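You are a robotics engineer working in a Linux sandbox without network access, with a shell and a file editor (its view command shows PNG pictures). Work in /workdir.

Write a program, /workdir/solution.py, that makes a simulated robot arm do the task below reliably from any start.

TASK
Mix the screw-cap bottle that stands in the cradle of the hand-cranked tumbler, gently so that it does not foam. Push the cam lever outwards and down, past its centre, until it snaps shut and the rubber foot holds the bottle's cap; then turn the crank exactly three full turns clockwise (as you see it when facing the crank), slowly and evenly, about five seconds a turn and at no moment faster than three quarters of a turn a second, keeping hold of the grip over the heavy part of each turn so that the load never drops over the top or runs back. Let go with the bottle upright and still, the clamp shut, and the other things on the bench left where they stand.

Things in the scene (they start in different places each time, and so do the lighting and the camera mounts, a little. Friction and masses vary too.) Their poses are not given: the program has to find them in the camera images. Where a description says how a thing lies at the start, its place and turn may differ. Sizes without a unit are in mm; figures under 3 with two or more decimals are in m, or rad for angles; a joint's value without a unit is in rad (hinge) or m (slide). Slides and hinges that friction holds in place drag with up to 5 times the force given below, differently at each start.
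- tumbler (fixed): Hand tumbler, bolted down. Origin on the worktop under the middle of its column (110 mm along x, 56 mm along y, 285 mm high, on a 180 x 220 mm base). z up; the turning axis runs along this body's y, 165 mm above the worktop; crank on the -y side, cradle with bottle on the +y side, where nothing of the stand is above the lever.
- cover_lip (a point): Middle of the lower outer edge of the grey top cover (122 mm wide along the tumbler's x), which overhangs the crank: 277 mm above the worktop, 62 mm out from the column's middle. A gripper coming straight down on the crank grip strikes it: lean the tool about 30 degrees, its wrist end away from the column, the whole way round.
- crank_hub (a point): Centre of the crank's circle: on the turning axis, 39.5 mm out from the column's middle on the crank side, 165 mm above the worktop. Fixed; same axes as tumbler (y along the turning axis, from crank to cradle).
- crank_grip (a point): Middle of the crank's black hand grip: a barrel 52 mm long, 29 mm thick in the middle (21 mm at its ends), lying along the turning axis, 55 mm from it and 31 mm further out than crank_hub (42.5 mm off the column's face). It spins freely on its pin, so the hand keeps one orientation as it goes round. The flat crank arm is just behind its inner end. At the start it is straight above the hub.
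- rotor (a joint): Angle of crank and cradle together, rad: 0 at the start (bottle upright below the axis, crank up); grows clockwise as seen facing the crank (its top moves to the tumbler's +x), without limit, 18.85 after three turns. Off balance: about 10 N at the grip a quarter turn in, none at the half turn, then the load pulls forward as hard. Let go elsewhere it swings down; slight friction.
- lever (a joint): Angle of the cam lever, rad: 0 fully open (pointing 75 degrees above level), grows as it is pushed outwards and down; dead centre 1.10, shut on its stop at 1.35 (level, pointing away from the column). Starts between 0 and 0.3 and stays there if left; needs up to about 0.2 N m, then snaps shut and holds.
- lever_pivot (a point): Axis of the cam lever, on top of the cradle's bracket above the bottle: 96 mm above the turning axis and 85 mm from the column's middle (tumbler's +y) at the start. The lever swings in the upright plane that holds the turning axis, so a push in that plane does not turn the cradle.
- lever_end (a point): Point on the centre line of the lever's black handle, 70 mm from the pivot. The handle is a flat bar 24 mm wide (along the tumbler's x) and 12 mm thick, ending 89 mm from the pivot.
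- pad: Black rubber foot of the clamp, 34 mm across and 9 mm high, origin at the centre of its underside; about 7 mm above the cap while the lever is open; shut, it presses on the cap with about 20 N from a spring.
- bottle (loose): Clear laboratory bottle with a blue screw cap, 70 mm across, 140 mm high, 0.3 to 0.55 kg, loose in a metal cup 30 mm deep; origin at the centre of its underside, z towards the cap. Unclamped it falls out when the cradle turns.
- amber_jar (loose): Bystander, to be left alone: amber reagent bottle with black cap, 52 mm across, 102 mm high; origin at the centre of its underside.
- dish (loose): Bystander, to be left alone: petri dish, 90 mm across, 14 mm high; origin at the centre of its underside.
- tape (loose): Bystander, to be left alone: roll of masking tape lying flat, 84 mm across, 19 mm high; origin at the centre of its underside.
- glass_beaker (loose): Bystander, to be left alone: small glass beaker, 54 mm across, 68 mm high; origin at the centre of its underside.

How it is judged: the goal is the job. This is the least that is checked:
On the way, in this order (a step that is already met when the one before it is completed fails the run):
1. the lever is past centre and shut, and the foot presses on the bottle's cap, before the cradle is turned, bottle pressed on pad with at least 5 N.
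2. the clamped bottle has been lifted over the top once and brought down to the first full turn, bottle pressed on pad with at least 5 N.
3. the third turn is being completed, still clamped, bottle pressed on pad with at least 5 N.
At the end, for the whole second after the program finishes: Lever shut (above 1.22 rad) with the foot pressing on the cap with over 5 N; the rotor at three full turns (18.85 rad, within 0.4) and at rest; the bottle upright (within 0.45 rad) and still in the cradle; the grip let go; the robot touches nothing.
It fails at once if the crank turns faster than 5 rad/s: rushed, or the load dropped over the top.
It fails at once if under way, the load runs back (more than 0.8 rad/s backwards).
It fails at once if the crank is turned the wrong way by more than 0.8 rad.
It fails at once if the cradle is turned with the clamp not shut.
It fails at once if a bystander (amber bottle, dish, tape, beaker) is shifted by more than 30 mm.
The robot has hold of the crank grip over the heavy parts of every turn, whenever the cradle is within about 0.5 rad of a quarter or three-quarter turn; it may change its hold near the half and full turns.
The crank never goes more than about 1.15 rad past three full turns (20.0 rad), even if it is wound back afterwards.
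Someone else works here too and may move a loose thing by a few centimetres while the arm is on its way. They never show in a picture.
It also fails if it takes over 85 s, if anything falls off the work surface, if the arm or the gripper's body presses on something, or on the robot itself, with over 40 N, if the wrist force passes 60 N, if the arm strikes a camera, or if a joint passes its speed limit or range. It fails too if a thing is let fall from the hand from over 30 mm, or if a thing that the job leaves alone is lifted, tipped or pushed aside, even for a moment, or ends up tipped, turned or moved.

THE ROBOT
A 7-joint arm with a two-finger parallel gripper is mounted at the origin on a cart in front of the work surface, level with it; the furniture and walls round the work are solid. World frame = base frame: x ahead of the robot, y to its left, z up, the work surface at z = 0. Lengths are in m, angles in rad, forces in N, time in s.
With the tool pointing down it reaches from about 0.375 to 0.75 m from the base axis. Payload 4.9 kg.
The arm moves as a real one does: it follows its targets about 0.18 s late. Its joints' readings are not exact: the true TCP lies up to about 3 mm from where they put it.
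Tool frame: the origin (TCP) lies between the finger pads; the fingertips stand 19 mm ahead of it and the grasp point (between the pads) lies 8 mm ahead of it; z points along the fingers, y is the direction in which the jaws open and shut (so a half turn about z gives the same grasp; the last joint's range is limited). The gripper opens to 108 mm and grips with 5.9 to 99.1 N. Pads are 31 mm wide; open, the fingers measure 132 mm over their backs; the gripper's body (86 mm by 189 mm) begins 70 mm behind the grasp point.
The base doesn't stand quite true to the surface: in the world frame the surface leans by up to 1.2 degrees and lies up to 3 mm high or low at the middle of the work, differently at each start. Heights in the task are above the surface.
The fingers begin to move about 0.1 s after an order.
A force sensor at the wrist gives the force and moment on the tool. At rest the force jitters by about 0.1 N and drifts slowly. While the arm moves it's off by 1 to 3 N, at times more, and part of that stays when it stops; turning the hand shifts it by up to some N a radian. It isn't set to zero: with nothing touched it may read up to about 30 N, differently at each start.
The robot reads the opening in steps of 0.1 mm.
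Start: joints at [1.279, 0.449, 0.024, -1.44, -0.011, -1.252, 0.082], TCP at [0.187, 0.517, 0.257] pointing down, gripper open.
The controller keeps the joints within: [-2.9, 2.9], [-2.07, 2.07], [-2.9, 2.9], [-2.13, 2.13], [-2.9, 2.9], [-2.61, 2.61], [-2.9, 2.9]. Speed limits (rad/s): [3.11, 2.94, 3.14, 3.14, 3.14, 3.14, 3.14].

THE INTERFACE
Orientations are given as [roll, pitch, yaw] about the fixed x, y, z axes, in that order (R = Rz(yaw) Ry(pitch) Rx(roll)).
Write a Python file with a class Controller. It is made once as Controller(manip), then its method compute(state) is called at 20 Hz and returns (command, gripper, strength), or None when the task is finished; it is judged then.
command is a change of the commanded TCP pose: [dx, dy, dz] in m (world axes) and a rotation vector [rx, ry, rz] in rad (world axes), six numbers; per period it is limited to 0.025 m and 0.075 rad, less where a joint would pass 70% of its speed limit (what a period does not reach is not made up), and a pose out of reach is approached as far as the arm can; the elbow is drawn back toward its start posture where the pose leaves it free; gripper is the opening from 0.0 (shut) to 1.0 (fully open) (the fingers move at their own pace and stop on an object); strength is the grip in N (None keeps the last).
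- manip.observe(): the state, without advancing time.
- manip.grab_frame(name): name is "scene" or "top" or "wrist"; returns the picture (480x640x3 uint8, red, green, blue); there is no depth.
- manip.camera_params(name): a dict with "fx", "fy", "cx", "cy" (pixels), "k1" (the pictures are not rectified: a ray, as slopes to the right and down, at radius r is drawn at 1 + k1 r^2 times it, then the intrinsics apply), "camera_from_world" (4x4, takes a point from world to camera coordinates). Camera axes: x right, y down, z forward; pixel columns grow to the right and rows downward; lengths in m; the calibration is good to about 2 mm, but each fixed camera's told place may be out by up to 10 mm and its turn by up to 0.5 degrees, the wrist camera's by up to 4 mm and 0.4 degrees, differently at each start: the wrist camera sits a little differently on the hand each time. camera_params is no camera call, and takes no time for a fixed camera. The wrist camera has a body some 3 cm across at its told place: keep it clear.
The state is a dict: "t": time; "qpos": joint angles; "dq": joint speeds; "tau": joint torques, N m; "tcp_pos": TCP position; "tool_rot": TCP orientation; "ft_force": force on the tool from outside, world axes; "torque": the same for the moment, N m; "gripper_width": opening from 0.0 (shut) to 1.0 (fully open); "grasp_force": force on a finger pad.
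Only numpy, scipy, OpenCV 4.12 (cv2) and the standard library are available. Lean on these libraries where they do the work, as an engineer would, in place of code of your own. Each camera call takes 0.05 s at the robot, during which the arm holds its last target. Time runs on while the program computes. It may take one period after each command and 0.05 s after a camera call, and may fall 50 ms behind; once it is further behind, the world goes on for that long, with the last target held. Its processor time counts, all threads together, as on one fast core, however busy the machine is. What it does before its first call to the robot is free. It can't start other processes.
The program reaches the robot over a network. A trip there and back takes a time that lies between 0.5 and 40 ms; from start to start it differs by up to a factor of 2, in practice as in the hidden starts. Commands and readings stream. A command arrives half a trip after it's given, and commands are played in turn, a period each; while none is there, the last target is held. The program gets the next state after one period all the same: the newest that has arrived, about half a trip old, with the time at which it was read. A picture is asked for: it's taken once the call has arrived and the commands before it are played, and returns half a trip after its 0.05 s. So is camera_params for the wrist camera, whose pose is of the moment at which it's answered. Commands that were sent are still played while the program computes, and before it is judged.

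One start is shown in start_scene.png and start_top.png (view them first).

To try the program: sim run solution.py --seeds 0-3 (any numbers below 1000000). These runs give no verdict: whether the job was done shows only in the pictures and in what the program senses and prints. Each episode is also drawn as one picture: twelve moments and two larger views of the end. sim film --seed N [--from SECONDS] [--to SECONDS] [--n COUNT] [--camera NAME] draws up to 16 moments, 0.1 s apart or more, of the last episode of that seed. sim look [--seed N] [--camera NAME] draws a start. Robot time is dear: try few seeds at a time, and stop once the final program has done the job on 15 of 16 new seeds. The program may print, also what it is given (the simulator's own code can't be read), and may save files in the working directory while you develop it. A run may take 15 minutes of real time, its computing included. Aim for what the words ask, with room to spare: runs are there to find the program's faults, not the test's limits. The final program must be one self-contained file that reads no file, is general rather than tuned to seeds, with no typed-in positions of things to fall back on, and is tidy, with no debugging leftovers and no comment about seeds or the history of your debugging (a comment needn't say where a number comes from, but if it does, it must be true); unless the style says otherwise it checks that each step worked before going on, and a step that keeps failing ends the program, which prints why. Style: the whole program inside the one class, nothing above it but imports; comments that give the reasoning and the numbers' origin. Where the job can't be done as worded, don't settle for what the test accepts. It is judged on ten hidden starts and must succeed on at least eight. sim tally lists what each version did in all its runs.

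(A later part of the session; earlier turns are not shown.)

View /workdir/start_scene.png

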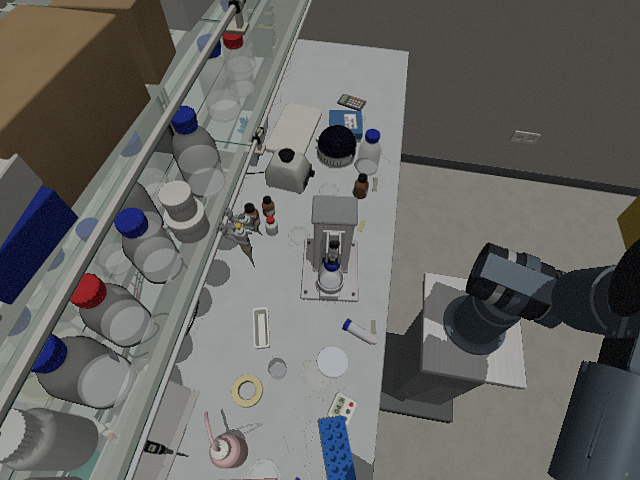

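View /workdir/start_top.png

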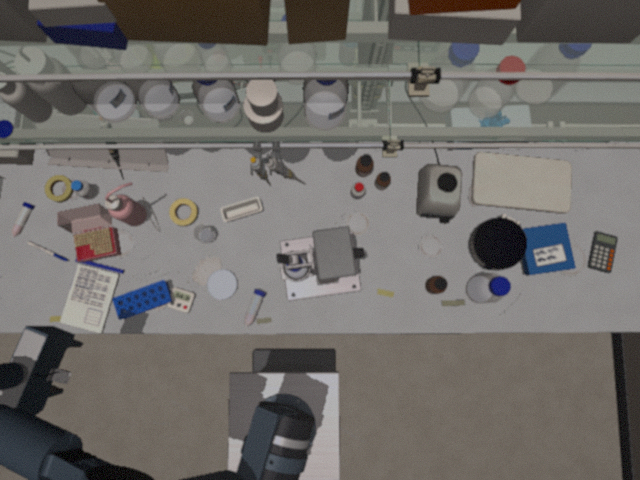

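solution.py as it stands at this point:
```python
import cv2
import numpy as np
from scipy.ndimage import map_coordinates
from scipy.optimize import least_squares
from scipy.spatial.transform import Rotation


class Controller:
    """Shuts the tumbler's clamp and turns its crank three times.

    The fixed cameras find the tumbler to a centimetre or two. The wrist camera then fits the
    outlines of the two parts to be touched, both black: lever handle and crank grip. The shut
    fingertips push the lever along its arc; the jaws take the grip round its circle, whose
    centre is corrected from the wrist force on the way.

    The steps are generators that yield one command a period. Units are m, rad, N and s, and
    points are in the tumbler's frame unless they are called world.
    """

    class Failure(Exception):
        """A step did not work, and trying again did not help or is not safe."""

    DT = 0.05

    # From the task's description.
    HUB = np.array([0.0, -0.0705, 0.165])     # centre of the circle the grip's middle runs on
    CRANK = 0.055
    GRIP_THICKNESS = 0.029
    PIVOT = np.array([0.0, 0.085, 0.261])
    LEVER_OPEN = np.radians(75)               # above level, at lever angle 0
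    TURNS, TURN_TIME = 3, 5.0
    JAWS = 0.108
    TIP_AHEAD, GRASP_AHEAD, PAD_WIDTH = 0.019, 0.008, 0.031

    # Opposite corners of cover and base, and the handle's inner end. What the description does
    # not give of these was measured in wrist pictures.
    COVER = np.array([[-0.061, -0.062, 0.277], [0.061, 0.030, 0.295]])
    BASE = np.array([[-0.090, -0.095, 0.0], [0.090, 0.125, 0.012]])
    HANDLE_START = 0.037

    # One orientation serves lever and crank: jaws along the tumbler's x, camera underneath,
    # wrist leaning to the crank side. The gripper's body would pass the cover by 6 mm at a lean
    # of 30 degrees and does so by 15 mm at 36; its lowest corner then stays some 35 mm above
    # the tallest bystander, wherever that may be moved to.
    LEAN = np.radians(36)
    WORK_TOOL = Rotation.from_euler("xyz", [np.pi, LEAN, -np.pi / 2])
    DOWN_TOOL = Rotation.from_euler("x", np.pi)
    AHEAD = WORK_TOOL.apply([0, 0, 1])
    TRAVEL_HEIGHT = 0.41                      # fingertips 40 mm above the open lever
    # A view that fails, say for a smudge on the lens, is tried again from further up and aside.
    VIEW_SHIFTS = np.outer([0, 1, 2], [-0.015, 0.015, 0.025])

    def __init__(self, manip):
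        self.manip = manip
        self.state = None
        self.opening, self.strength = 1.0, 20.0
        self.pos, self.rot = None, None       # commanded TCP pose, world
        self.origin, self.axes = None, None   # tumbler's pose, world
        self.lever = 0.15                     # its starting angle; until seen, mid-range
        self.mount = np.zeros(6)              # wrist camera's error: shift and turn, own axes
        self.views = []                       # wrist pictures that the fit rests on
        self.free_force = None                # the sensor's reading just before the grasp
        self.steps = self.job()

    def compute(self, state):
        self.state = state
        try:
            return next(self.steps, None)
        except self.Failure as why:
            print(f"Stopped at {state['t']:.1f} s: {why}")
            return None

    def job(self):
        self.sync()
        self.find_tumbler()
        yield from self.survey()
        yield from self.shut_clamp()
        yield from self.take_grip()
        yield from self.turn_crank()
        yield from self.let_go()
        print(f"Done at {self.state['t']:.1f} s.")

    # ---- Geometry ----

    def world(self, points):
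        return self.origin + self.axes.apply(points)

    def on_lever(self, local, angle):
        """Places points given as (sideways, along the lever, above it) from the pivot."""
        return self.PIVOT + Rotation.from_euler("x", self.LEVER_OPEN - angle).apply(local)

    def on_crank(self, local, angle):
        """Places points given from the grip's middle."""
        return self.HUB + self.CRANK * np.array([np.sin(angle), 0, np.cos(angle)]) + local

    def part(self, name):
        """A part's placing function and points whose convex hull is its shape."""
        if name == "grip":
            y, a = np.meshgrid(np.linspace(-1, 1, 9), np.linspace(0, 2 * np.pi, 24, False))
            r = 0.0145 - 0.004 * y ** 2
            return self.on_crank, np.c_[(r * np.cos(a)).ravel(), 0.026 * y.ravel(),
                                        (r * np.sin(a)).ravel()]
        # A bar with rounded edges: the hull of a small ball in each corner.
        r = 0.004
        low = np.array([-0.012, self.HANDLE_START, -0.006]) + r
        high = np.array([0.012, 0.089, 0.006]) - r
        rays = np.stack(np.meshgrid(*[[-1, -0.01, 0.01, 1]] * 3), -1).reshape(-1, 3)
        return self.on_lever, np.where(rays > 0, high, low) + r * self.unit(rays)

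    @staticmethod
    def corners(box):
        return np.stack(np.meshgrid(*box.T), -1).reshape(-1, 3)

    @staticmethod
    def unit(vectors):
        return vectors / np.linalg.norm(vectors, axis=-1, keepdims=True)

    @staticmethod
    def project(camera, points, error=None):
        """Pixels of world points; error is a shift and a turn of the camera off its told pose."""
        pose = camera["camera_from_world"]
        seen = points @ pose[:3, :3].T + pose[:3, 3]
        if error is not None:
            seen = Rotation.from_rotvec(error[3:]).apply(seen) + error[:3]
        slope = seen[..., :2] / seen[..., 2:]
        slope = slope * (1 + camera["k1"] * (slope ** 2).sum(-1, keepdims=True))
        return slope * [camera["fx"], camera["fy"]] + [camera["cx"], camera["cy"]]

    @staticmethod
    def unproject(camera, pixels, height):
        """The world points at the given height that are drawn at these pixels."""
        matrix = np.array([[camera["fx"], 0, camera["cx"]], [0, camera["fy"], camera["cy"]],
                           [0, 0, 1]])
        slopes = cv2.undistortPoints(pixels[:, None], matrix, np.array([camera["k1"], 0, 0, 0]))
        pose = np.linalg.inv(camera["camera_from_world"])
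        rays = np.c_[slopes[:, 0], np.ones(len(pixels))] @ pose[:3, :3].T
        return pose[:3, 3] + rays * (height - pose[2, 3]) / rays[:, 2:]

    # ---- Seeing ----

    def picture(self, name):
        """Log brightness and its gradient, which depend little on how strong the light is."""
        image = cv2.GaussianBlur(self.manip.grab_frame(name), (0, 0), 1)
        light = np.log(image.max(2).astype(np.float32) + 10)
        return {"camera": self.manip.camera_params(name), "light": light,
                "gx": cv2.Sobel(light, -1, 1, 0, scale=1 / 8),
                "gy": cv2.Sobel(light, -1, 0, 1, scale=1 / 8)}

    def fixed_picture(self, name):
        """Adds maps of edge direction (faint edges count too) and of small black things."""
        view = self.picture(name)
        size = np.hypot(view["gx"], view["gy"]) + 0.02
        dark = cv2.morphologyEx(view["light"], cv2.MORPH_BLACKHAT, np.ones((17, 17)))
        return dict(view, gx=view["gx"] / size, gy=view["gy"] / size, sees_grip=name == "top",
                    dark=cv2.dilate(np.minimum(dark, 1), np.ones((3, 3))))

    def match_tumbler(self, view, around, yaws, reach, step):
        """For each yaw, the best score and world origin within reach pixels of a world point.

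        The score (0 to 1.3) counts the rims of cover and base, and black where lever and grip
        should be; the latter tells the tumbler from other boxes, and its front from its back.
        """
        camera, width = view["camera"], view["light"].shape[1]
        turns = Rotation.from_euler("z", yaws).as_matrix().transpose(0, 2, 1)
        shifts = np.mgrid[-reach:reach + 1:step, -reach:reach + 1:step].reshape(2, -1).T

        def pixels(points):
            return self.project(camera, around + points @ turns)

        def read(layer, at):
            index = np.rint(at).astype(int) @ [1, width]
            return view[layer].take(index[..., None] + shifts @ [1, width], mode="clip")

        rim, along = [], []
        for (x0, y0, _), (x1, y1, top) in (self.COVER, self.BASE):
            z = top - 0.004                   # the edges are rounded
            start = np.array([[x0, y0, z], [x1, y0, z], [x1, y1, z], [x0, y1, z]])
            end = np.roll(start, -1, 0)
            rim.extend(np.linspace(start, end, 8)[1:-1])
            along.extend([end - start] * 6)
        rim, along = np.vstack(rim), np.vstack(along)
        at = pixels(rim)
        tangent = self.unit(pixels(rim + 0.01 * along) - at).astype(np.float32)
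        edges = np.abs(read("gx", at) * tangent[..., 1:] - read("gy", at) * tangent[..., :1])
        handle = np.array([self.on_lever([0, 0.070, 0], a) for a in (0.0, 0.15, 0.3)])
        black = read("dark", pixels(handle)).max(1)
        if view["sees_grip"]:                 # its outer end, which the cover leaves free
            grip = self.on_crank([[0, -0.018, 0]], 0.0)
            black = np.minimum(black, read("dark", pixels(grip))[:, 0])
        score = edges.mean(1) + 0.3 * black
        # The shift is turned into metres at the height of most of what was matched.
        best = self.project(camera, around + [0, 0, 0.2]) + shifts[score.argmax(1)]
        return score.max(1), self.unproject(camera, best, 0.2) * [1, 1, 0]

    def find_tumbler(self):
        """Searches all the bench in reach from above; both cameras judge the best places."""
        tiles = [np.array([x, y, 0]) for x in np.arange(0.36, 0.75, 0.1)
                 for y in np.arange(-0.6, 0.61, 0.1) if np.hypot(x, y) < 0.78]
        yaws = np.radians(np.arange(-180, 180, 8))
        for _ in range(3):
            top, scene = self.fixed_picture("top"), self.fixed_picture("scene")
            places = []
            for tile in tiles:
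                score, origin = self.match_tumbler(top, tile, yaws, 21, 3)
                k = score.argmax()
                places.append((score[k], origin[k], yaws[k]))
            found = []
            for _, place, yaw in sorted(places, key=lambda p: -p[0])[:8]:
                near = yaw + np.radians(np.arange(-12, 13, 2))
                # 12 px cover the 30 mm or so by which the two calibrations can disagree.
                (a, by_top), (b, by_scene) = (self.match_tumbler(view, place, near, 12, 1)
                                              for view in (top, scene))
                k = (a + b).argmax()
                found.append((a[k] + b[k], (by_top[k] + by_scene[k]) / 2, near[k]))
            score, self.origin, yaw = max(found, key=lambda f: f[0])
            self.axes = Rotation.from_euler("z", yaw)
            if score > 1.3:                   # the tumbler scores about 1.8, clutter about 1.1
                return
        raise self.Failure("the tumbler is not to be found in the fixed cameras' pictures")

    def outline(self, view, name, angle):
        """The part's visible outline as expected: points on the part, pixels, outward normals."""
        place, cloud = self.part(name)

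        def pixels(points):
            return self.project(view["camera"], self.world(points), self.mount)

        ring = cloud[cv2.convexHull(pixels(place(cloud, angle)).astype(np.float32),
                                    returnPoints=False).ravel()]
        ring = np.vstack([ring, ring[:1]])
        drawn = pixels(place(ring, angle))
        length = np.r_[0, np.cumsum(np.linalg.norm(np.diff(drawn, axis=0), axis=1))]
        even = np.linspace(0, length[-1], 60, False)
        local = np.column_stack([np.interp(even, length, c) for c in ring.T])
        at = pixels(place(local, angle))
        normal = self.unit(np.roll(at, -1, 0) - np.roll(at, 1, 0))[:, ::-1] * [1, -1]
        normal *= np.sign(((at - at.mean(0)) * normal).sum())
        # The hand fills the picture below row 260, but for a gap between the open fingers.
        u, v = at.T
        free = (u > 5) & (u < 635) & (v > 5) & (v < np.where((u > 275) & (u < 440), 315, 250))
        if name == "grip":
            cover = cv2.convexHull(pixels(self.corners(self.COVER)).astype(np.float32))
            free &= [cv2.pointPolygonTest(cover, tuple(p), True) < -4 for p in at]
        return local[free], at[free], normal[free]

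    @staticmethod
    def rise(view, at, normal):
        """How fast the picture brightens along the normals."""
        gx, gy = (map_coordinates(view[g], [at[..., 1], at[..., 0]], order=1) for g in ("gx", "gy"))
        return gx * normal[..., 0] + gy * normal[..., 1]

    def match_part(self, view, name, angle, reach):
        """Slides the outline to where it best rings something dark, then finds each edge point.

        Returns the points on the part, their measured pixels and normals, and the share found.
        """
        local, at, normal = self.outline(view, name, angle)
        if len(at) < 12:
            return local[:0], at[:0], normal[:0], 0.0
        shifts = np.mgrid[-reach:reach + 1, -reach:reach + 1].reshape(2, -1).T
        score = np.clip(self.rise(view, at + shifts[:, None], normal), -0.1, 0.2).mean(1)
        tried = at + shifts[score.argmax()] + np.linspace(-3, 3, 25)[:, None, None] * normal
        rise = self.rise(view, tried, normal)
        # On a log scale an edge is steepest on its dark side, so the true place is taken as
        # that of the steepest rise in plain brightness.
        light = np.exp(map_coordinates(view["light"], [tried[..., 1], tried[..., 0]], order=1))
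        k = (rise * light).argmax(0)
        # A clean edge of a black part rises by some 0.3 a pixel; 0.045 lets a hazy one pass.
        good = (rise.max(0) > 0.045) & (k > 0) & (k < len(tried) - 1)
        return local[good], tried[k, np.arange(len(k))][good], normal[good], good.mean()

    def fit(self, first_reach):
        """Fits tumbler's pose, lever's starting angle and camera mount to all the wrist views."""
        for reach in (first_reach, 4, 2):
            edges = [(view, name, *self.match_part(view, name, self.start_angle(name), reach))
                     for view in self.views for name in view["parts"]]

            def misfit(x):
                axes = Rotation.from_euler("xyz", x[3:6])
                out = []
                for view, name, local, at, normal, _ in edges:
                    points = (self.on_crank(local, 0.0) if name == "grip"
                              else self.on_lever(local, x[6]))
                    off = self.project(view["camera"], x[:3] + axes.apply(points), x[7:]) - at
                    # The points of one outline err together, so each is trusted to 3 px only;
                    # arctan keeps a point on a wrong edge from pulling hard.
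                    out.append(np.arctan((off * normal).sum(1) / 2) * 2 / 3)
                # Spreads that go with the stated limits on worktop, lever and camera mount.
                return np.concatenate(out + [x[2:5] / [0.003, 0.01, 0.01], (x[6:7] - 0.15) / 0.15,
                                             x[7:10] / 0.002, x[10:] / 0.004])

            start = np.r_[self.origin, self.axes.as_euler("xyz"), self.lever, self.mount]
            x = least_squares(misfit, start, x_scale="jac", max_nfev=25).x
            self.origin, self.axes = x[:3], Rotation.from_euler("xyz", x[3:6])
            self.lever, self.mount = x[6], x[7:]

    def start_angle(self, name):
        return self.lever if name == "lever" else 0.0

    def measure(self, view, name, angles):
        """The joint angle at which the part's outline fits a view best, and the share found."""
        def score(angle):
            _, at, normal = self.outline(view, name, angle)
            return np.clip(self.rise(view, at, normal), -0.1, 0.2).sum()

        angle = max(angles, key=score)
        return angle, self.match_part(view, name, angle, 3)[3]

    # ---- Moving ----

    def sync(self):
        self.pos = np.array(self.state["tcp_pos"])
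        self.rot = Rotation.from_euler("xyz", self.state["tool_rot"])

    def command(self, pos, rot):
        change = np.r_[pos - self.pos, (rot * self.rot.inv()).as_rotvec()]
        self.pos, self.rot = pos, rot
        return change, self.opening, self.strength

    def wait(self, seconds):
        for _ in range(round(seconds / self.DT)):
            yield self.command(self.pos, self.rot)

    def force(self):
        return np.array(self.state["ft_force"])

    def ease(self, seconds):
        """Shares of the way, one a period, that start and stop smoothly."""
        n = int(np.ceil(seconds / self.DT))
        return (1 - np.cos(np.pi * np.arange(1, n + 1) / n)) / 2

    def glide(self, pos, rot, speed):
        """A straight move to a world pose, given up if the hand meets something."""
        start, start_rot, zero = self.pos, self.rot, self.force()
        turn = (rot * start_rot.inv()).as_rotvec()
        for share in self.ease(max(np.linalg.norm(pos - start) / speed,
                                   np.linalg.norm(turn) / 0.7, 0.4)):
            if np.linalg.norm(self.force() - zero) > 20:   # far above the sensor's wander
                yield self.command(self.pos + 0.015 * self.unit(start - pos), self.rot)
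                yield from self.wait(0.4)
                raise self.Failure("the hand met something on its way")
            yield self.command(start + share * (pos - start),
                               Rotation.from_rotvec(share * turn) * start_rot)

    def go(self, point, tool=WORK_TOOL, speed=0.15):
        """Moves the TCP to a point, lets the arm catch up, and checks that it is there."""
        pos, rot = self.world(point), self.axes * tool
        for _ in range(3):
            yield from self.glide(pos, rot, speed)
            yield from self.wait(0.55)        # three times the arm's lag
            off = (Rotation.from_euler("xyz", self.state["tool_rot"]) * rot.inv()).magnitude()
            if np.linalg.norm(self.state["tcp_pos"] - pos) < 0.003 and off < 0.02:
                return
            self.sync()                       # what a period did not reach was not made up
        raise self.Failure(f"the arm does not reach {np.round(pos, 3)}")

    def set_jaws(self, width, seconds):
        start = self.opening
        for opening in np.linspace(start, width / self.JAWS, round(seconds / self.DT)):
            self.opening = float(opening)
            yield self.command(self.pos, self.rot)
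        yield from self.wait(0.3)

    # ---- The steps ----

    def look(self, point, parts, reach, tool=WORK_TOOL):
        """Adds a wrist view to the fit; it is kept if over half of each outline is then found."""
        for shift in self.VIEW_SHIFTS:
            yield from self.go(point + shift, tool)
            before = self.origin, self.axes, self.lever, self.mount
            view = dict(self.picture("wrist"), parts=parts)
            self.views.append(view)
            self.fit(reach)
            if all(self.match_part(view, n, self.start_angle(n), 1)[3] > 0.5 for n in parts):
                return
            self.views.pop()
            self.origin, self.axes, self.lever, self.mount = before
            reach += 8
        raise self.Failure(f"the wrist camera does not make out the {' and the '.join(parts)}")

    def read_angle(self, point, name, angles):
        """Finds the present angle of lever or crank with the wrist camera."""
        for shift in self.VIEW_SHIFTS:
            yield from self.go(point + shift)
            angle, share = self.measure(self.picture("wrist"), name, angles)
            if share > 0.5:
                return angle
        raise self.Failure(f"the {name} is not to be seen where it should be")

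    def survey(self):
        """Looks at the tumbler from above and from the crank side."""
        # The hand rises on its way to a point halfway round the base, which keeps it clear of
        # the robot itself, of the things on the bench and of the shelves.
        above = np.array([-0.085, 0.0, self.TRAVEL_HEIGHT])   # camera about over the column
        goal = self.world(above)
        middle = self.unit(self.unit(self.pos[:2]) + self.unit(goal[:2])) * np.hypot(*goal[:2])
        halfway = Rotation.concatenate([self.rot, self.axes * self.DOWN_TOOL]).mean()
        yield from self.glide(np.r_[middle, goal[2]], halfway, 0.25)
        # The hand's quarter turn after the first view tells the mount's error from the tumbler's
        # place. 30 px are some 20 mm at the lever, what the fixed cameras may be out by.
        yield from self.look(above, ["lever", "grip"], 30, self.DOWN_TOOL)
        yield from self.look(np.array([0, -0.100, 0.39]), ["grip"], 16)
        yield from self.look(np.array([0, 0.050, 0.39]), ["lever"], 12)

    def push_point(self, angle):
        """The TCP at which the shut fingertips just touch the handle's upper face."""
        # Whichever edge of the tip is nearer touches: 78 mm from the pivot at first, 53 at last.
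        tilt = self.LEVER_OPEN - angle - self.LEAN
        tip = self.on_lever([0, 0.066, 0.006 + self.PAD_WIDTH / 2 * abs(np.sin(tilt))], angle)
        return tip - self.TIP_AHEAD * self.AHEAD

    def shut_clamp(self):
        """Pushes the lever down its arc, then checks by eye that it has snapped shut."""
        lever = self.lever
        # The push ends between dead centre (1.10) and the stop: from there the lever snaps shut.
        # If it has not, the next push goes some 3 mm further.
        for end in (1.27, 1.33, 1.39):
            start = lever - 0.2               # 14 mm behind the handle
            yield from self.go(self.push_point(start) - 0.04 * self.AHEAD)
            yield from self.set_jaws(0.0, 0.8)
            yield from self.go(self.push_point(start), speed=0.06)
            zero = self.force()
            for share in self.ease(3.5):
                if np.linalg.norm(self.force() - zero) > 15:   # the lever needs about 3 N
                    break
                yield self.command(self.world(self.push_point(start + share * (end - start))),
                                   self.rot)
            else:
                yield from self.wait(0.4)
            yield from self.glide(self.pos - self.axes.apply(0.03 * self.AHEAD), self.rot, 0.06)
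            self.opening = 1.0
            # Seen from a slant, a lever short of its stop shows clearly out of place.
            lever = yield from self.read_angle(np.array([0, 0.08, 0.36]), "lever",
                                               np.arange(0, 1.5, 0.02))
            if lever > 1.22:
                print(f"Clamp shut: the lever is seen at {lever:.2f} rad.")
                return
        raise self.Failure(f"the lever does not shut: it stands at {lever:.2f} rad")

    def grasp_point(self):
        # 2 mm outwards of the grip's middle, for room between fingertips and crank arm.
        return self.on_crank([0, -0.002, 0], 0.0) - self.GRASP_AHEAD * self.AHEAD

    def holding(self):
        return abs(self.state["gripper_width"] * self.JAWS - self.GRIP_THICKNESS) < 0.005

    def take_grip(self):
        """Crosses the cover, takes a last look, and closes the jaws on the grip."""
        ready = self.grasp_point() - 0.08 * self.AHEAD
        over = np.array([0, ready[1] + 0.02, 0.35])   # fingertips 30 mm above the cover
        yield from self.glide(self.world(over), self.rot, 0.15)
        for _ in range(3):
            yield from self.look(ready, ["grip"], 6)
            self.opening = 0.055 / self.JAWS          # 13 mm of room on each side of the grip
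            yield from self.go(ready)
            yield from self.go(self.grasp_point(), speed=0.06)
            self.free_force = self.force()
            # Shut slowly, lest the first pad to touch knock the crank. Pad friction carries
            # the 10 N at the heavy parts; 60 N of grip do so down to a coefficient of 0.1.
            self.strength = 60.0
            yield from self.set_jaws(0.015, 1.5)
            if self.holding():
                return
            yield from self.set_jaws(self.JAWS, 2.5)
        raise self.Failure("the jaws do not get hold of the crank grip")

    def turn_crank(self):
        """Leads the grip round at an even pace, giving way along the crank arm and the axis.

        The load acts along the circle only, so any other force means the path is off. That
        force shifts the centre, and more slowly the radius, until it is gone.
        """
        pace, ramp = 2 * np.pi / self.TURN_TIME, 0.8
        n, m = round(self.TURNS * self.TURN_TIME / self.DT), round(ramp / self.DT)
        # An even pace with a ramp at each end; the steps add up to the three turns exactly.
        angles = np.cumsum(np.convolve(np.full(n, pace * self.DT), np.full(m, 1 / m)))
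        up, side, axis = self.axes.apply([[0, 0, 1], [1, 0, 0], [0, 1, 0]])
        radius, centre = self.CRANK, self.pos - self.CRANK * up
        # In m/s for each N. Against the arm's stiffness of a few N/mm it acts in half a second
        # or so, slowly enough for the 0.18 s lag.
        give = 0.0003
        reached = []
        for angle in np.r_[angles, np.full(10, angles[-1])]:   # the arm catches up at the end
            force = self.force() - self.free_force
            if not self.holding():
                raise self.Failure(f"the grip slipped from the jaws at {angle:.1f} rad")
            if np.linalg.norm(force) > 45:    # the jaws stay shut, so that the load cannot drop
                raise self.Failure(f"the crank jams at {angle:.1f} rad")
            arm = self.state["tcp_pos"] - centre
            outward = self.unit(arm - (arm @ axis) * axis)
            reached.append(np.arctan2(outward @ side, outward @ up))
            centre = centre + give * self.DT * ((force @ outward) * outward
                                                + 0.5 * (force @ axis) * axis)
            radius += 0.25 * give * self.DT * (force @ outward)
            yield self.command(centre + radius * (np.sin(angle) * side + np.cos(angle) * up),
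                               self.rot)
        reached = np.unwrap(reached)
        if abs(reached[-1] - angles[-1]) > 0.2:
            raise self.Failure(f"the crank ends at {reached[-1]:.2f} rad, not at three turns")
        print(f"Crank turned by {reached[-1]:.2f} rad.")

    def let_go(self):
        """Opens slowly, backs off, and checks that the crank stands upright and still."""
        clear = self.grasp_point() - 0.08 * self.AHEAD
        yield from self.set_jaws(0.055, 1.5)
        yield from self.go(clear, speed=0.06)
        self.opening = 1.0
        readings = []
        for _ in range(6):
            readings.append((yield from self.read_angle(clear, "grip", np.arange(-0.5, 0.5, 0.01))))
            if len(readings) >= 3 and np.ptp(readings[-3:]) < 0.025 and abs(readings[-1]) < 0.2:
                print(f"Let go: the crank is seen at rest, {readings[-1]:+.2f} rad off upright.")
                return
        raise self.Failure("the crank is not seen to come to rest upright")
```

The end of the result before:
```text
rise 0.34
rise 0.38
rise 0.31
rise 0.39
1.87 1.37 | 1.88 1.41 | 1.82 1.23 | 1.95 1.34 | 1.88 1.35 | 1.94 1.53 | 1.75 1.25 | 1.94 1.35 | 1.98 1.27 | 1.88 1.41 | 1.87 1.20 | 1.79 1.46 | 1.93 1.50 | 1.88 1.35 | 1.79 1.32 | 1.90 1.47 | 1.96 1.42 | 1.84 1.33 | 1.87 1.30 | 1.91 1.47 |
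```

```bash
cd /workdir; python3 - <<'E'
s=open('solution.py').read()
a="            if score > 1.3:                   # the tumbler scores about 1.8, clutter about 1.1\n"
assert a in s
s=s.replace(a,"            if score > 1.5:                   # the right place scores about 1.9, others up to 1.5\n")
open('solution.py','w').write(s)
E
sim run solution.py --seeds 100-103
```

```text
seed 100: ran (51.05 s, 0.73 s of it while the program computed)
  peaks (forces smoothed over 0.04 s; joint_speed as a share of its limit): {'wrist_N': 15.74, 'joint_speed': 0.27}
  printed:
    Clamp shut: the lever is seen at 1.36 rad.
    Crank turned by 18.84 rad.
    Let go: the crank is seen at rest, -0.02 rad off upright.
    Done at 49.6 s.
seed 101: ran (26.82 s, 0.53 s of it while the program computed)
  peaks (forces smoothed over 0.04 s; joint_speed as a share of its limit): {'wrist_N': 42.78, 'joint_speed': 0.33}
  printed:
    Clamp shut: the lever is seen at 1.26 rad.
    Stopped at 26.8 s: the crank jams at 1.3 rad
seed 102: ran (49.83 s, 0.73 s of it while the program computed)
  peaks (forces smoothed over 0.04 s; joint_speed as a share of its limit): {'wrist_N': 13.91, 'joint_speed': 0.3}
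  printed:
    Clamp shut: the lever is seen at 1.34 rad.
    Crank turned by 18.85 rad.
    Let go: the crank is seen at rest, +0.00 rad off upright.
    Done at 48.4 s.
seed 103: ran (50.14 s, 0.6 s of it while the program computed)
  peaks (forces smoothed over 0.04 s; joint_speed as a share of its limit): {'wrist_N': 15.28, 'joint_speed': 0.27}
  printed:
    Clamp shut: the lever is seen at 1.36 rad.
    Crank turned by 18.84 rad.
    Let go: the crank is seen at rest, +0.01 rad off upright.
    Done at 48.7 s.
seed 100 drawn, picture: /workdir/pics/film_32_100.png
seed 101 drawn, picture: /workdir/pics/film_32_101.png
seed 102 drawn, picture: /workdir/pics/film_32_102.png
seed 103 drawn, picture: /workdir/pics/film_32_103.png
4 run
```

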